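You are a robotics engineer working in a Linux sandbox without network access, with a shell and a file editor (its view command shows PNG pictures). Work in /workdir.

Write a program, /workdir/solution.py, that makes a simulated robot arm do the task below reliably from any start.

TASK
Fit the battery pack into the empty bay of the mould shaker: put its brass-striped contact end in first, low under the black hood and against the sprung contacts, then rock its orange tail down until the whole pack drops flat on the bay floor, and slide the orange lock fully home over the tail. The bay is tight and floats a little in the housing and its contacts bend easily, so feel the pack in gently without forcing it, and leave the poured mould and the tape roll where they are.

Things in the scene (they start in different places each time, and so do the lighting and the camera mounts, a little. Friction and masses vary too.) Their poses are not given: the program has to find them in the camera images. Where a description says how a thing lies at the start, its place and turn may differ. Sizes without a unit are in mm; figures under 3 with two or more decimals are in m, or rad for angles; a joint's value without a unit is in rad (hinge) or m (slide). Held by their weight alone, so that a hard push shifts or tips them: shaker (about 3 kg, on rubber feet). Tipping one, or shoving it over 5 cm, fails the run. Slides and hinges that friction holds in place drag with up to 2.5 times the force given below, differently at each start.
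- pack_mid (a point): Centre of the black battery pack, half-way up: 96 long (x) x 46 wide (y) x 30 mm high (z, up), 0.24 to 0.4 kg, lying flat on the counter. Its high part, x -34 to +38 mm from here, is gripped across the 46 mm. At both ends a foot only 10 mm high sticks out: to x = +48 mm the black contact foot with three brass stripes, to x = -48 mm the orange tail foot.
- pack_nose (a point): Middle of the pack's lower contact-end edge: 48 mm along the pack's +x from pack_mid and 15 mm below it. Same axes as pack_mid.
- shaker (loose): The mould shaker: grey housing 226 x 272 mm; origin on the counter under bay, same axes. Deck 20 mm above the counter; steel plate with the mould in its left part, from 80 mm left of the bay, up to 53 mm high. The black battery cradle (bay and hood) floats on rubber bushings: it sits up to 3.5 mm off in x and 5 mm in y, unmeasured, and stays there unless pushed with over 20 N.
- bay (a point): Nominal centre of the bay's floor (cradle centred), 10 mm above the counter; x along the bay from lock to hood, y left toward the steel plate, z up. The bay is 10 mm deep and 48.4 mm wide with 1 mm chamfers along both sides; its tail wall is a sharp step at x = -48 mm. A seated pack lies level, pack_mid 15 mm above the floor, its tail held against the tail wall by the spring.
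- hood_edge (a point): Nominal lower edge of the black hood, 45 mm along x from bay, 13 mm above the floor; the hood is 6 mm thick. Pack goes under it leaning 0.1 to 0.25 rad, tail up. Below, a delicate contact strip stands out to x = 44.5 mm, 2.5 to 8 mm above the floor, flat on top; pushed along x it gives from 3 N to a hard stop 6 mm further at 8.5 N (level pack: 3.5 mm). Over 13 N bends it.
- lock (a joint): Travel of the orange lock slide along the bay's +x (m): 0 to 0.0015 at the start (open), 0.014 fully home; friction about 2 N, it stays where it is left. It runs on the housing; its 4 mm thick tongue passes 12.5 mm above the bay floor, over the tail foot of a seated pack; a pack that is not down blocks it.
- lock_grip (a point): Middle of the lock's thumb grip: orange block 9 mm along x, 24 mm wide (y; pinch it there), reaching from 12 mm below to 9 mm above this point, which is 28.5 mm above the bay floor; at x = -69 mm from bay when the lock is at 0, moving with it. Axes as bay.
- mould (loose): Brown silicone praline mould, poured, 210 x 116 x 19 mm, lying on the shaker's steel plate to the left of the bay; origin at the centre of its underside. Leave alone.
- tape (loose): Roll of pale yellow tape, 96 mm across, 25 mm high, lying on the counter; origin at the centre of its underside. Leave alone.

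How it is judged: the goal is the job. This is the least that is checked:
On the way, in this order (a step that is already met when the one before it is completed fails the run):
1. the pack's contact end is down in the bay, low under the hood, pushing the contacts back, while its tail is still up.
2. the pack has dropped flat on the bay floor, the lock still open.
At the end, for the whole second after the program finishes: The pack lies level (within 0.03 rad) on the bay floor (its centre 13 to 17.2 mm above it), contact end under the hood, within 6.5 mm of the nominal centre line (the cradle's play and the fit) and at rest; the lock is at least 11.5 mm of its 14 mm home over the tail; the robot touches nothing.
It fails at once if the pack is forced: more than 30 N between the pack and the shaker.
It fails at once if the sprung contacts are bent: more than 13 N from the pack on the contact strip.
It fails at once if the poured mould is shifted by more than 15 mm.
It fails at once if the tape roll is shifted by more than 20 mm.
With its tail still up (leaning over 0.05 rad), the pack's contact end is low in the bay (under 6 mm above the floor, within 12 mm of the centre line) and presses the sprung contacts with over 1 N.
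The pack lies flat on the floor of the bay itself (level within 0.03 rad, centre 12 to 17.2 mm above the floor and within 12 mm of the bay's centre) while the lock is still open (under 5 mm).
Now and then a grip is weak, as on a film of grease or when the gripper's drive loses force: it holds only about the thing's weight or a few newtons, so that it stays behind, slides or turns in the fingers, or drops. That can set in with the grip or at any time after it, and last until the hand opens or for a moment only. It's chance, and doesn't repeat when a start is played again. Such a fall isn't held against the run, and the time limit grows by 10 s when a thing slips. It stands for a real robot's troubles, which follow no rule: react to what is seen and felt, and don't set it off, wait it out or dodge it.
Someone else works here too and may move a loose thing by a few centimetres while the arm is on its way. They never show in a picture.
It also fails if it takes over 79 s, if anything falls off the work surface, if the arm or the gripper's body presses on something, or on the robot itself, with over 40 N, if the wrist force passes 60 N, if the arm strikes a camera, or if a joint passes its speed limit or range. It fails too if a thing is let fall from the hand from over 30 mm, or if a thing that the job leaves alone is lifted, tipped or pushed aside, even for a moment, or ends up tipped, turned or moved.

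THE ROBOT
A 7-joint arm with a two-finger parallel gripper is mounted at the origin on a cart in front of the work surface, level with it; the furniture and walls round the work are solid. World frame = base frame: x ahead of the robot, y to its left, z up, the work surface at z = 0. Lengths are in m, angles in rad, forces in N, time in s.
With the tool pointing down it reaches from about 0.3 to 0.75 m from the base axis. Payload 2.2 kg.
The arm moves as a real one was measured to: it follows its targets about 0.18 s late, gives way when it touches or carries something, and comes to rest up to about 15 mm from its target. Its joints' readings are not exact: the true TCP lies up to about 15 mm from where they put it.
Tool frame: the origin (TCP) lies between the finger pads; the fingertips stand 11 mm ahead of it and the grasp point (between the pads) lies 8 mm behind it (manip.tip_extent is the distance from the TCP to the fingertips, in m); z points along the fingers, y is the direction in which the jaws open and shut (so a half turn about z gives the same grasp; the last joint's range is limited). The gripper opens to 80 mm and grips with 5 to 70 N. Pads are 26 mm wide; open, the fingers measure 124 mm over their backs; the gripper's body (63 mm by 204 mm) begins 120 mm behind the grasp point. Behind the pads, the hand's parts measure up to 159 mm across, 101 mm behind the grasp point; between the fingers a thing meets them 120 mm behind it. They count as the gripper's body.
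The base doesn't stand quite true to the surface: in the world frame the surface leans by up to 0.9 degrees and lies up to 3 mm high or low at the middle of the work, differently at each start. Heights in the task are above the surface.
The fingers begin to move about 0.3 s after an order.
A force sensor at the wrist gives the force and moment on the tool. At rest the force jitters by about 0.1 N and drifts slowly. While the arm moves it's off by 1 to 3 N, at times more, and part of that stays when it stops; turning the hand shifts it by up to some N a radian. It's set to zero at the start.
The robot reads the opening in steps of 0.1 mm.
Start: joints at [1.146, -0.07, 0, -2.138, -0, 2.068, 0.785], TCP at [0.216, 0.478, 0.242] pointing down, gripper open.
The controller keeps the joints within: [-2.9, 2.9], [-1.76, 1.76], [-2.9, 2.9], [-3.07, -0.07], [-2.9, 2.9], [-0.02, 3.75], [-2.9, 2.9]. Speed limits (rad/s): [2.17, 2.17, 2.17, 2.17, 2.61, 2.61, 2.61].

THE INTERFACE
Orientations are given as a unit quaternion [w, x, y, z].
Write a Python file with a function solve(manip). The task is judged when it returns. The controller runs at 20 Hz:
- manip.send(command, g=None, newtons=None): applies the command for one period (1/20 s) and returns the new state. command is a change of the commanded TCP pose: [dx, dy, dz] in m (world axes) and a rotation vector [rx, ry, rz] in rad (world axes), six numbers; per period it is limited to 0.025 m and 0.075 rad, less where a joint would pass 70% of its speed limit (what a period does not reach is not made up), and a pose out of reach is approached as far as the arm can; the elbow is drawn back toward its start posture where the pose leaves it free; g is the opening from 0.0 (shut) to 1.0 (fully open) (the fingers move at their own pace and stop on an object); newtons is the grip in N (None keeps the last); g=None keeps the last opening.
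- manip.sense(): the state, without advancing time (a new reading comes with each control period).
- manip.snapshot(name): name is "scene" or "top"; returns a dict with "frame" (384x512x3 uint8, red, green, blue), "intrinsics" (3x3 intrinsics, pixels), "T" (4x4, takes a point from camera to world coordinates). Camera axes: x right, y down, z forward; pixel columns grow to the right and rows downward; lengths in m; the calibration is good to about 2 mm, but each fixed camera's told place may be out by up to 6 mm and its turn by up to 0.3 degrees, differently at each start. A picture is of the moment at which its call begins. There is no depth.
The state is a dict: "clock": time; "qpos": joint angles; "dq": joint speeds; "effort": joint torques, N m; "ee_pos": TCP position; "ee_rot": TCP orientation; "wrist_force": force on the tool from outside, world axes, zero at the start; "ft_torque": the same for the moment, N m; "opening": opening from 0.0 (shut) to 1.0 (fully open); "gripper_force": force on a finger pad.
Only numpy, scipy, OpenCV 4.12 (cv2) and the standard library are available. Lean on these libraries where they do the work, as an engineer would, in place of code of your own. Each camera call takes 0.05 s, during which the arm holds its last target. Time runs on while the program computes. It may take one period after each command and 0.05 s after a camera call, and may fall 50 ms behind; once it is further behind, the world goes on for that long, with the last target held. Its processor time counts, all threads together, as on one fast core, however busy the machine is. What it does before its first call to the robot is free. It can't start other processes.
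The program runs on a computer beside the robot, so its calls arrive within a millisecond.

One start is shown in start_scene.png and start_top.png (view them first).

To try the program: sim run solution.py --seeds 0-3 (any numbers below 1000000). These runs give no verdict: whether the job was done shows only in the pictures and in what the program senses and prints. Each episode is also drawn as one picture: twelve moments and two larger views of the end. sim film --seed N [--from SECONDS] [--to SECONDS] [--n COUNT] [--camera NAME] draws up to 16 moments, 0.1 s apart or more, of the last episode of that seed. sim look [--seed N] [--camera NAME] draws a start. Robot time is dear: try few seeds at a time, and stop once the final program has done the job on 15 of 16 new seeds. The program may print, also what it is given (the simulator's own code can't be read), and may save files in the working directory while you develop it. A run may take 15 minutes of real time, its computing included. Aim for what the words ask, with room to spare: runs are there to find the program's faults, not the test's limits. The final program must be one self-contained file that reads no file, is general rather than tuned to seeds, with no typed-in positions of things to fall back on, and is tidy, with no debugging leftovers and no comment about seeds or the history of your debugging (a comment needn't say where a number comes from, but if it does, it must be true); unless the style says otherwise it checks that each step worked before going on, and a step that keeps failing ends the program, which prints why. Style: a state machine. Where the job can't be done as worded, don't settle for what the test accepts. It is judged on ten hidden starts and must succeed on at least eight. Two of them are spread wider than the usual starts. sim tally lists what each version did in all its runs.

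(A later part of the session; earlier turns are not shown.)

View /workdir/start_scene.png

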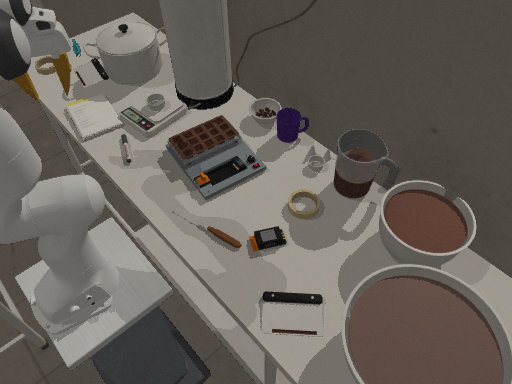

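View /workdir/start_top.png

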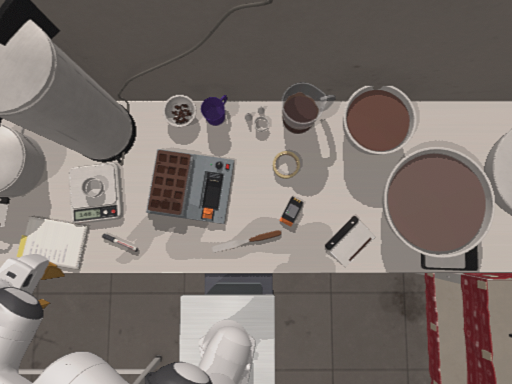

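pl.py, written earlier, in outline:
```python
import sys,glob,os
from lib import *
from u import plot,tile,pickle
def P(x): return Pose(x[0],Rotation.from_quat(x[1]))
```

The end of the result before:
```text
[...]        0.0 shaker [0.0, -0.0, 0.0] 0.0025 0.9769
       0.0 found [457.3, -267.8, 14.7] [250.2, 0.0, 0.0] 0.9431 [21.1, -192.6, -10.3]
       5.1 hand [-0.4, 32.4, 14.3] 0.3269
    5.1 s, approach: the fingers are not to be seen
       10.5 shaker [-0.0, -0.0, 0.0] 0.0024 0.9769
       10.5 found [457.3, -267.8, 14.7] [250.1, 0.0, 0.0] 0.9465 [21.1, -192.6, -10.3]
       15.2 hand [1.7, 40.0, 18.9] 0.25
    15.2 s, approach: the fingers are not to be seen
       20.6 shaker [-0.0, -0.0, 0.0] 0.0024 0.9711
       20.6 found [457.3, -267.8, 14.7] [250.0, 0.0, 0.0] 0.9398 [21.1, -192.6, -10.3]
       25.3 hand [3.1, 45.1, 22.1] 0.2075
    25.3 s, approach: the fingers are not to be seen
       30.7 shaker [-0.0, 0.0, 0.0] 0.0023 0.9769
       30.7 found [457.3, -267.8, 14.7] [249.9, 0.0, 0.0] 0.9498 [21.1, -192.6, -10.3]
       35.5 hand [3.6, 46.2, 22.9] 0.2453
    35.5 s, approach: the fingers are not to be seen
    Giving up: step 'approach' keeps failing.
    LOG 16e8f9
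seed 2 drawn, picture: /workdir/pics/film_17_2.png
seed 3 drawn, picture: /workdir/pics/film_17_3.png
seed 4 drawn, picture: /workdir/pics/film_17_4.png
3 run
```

```bash
cd /workdir; python3 pl.py 16e8f9 0 16; cp z2.png z3.png; python3 pl.py aded68 11 53
```

View /workdir/z.png

View /workdir/z2.png

View /workdir/z3.png

```text
Traceback (most recent call last):
  File "/workdir/pl.py", line 16, in <module>
    F=-Ri.apply(A('wrist_force')-A('zero')[:,:3]);M=Ri.apply(A('ft_torque')-A('zero')[:,3:])
                                                             ~~~~~~~~~~~~~~^~~~~~~~~~~~~~~~
ValueError: operands could not be broadcast together with shapes (299,3) (299,0) 
Traceback (most recent call last):
  File "/workdir/pl.py", line 16, in <module>
    F=-Ri.apply(A('wrist_force')-A('zero')[:,:3]);M=Ri.apply(A('ft_torque')-A('zero')[:,3:])
                                                             ~~~~~~~~~~~~~~^~~~~~~~~~~~~~~~
ValueError: operands could not be broadcast together with shapes (805,3) (805,0)
```

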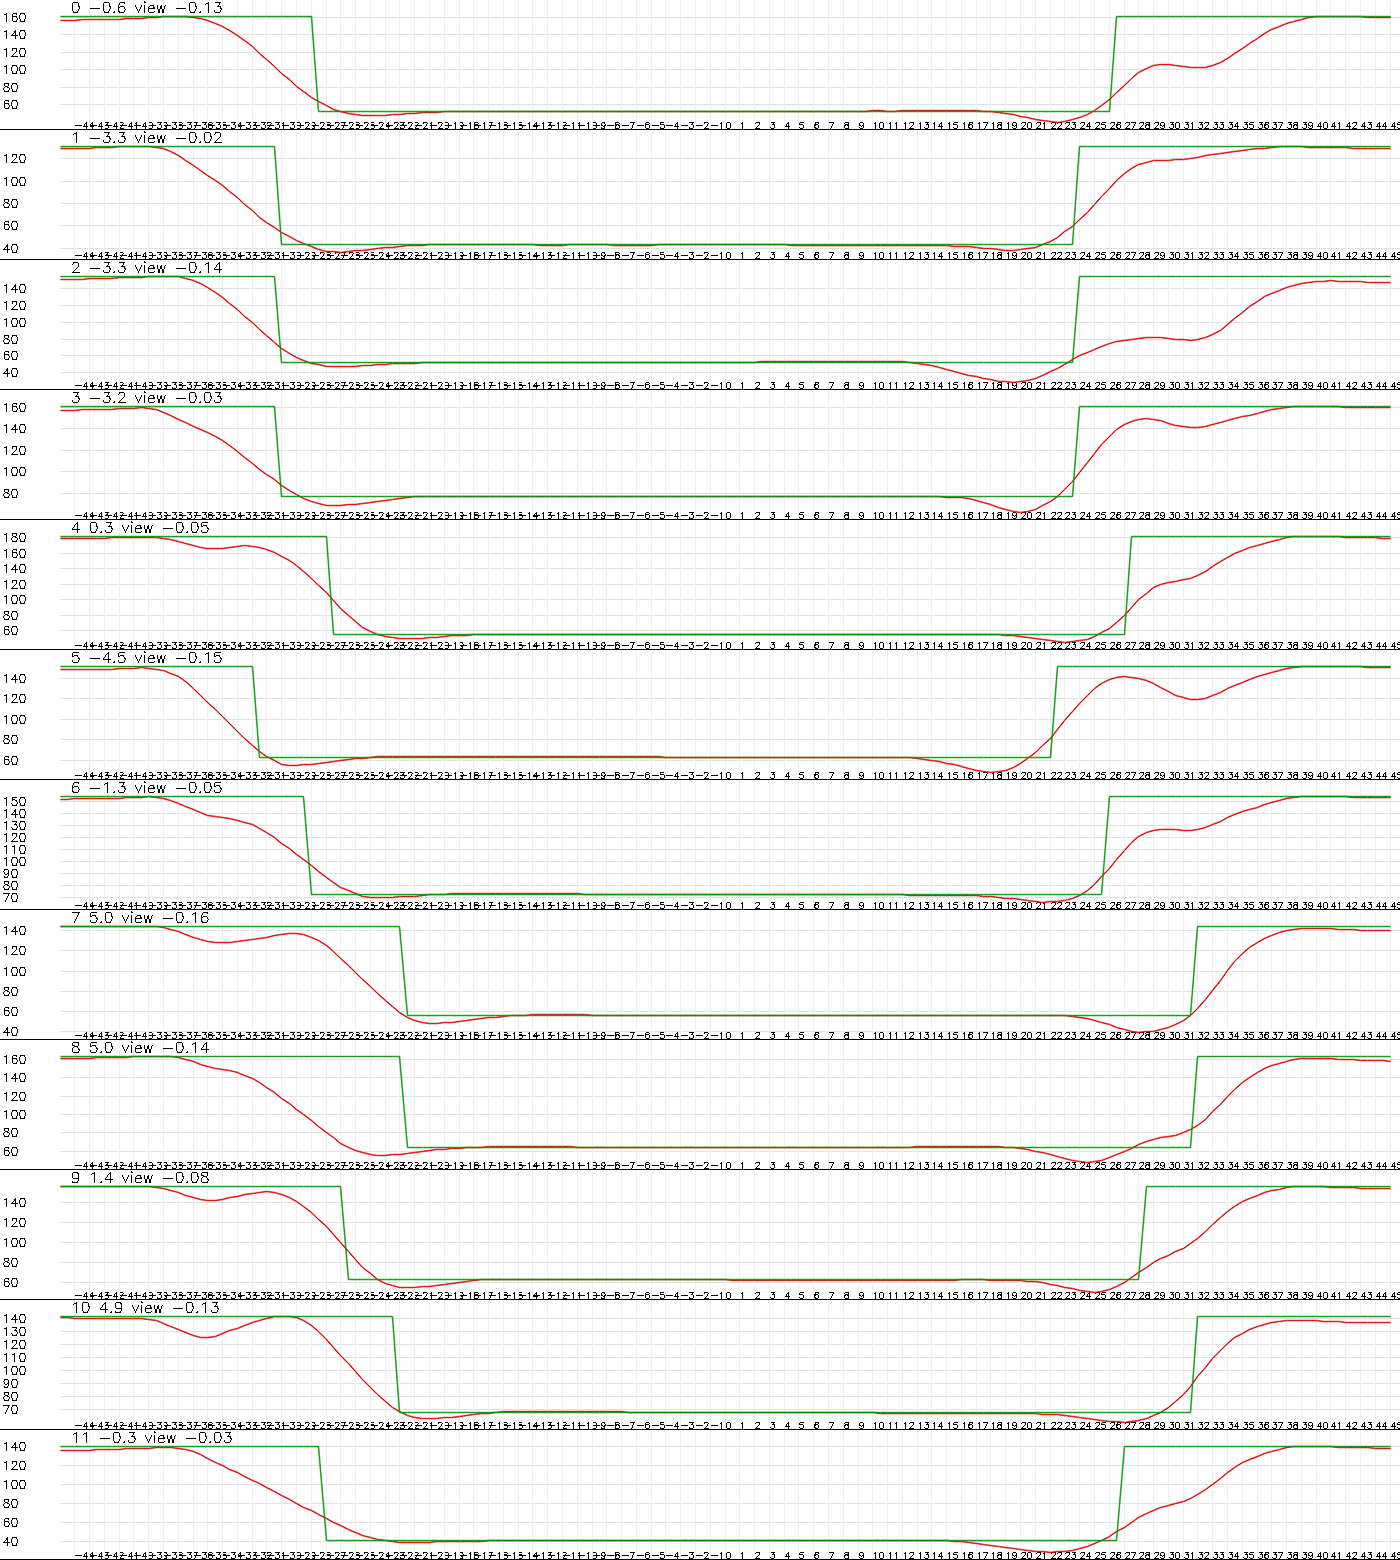

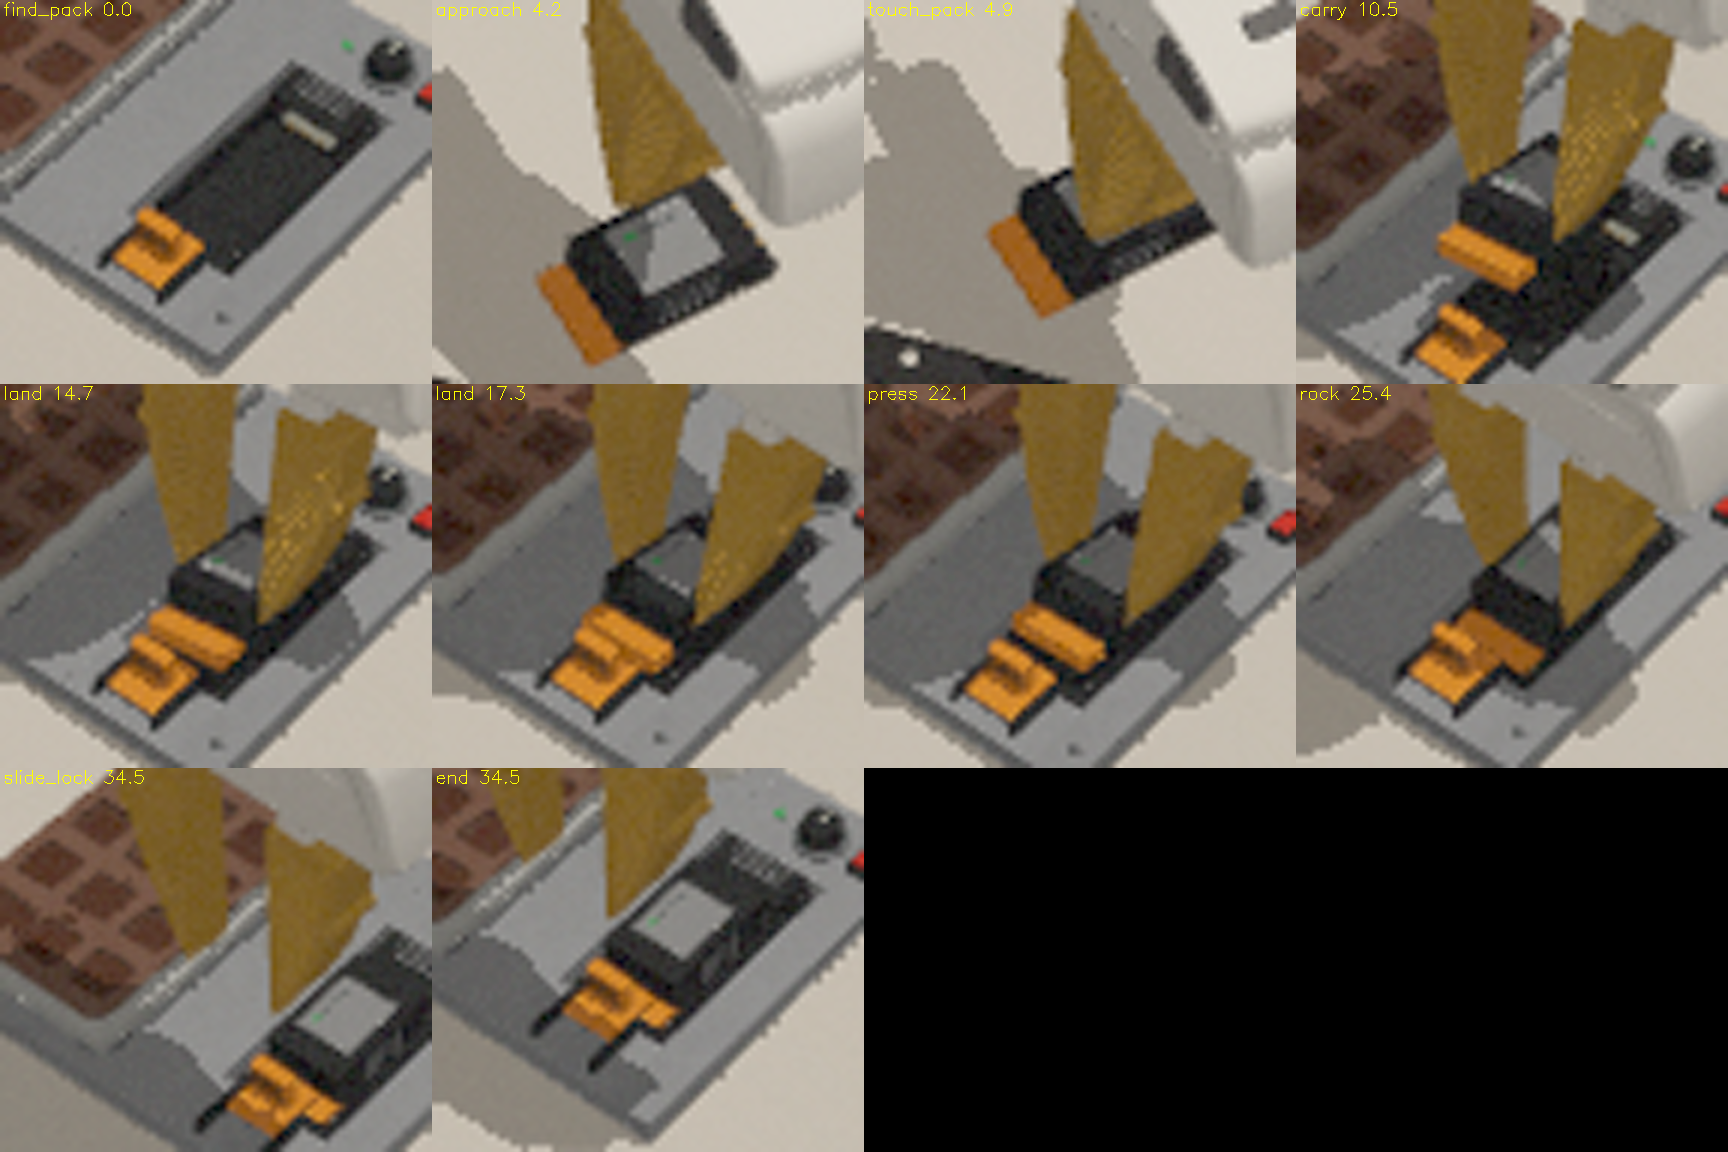

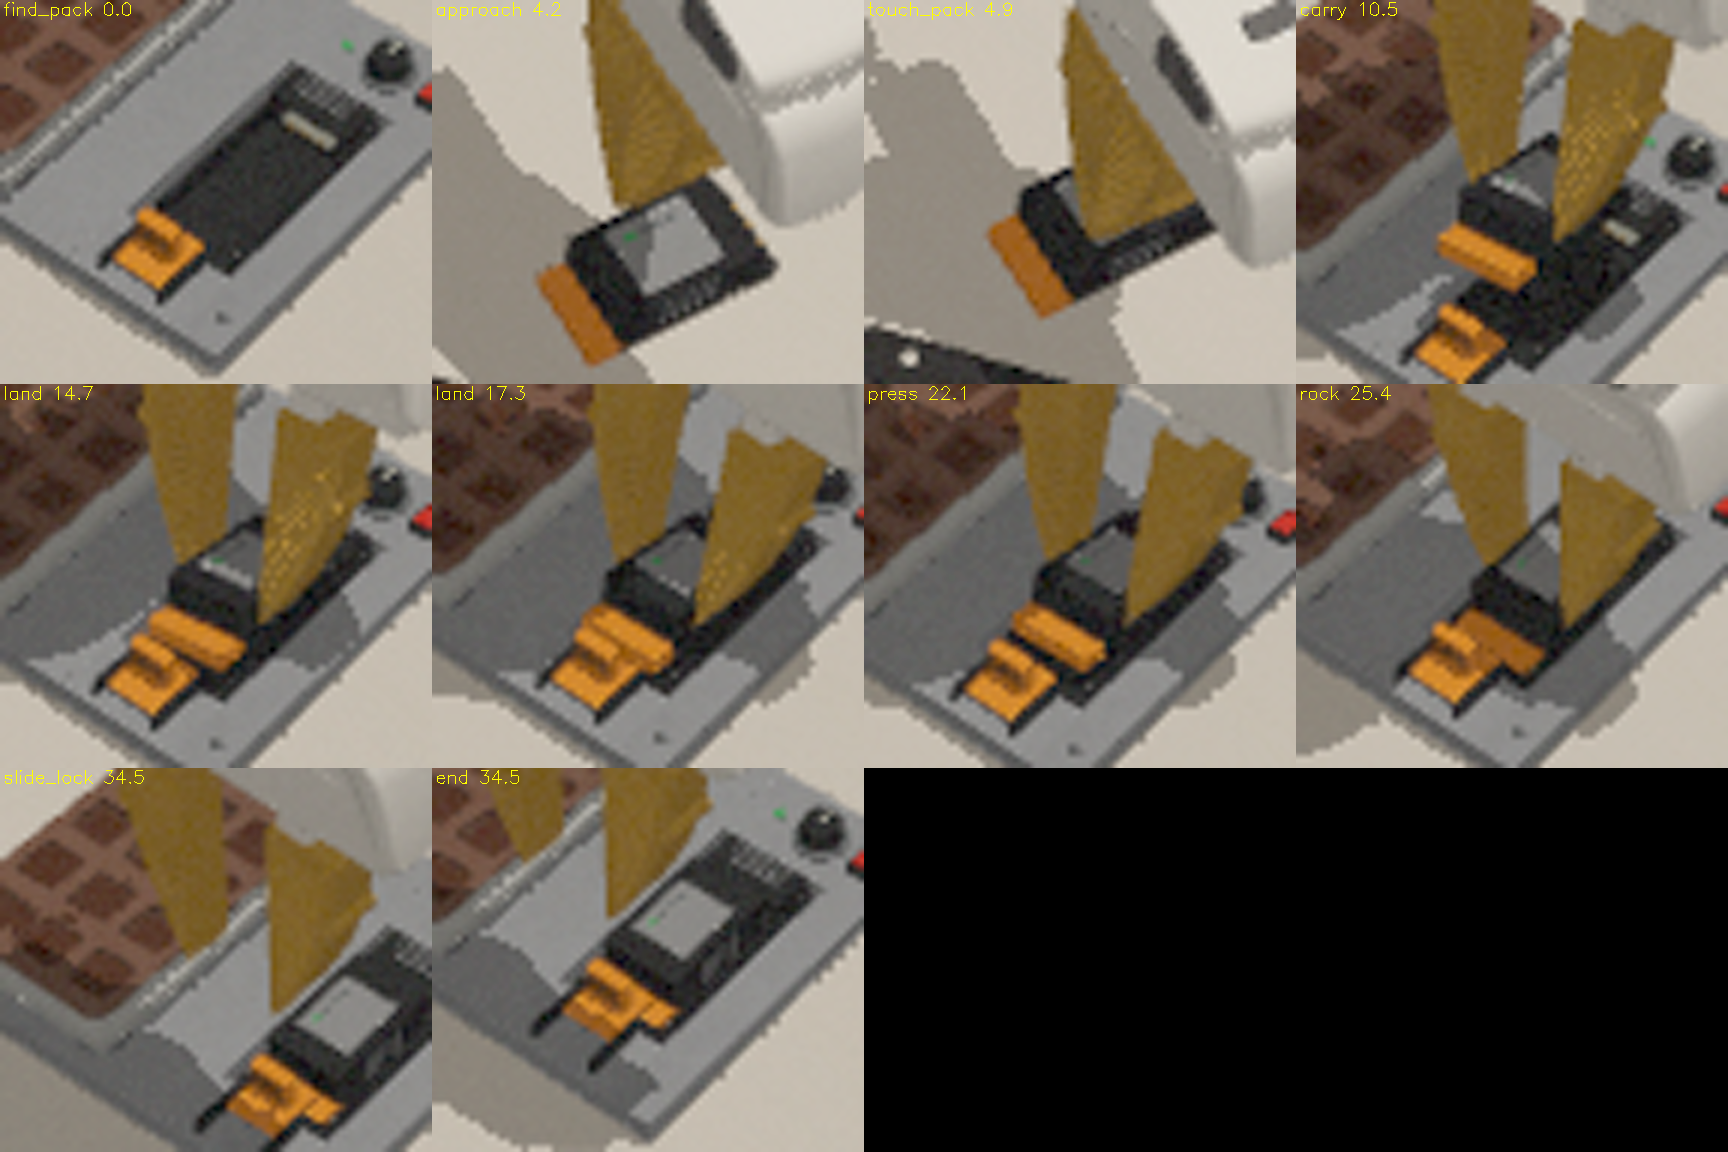

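```bash
cd /workdir; sed -i "s/;M=Ri.apply(A('ft_torque')-A('zero')\[:,3:\])//; s/('M',M),//" pl.py; cat > t10.py <<'E'
from pl import *
log,snaps=get('16e8f9');s=[s for s in snaps if s['tag']=='approach'][0]
v=View(s['shot'],s['corr']);H=P(s['hand']);u,w=v.project(H.p).astype(int)
paint=v.cast(np.stack(np.meshgrid(np.arange(u-40,u+40),np.arange(w-50,w+30)),-1).astype(float),[(gripper(0),H)])[0]
c=lambda a:cv2.resize(a,None,fx=6,fy=6,interpolation=cv2.INTER_NEAREST)
g=lambda a:c(np.dstack([a*255]*3).astype(np.uint8))
cv2.imwrite('z2.png',np.hstack([c(s['shot']['frame'][w-50:w+30,u-40:u+40,::-1]),g(v.likeness[2][w-50:w+30,u-40:u+40]),g(paint/7)]))
print(s['shot']['frame'][w-10,u-10:u+10])
E
python3 pl.py aded68 11 33;python3 t10.py
```

View /workdir/z.png

View /workdir/z2.png

```text
[[ 87  67  38]
 [ 87  66  39]
 [ 87  68  41]
 [ 87  66  39]
 [ 88  65  37]
 [ 86  64  35]
 [ 83  64  37]
 [ 94  71  41]
 [ 93  68  37]
 [ 94  70  39]
 [ 99  73  38]
 [ 93  68  38]
 [ 99  74  39]
 [100  75  43]
 [ 97  71  36]
 [ 97  73  41]
 [ 91  70  37]
 [ 93  69  42]
 [ 79  59  34]
 [ 80  61  37]]
```

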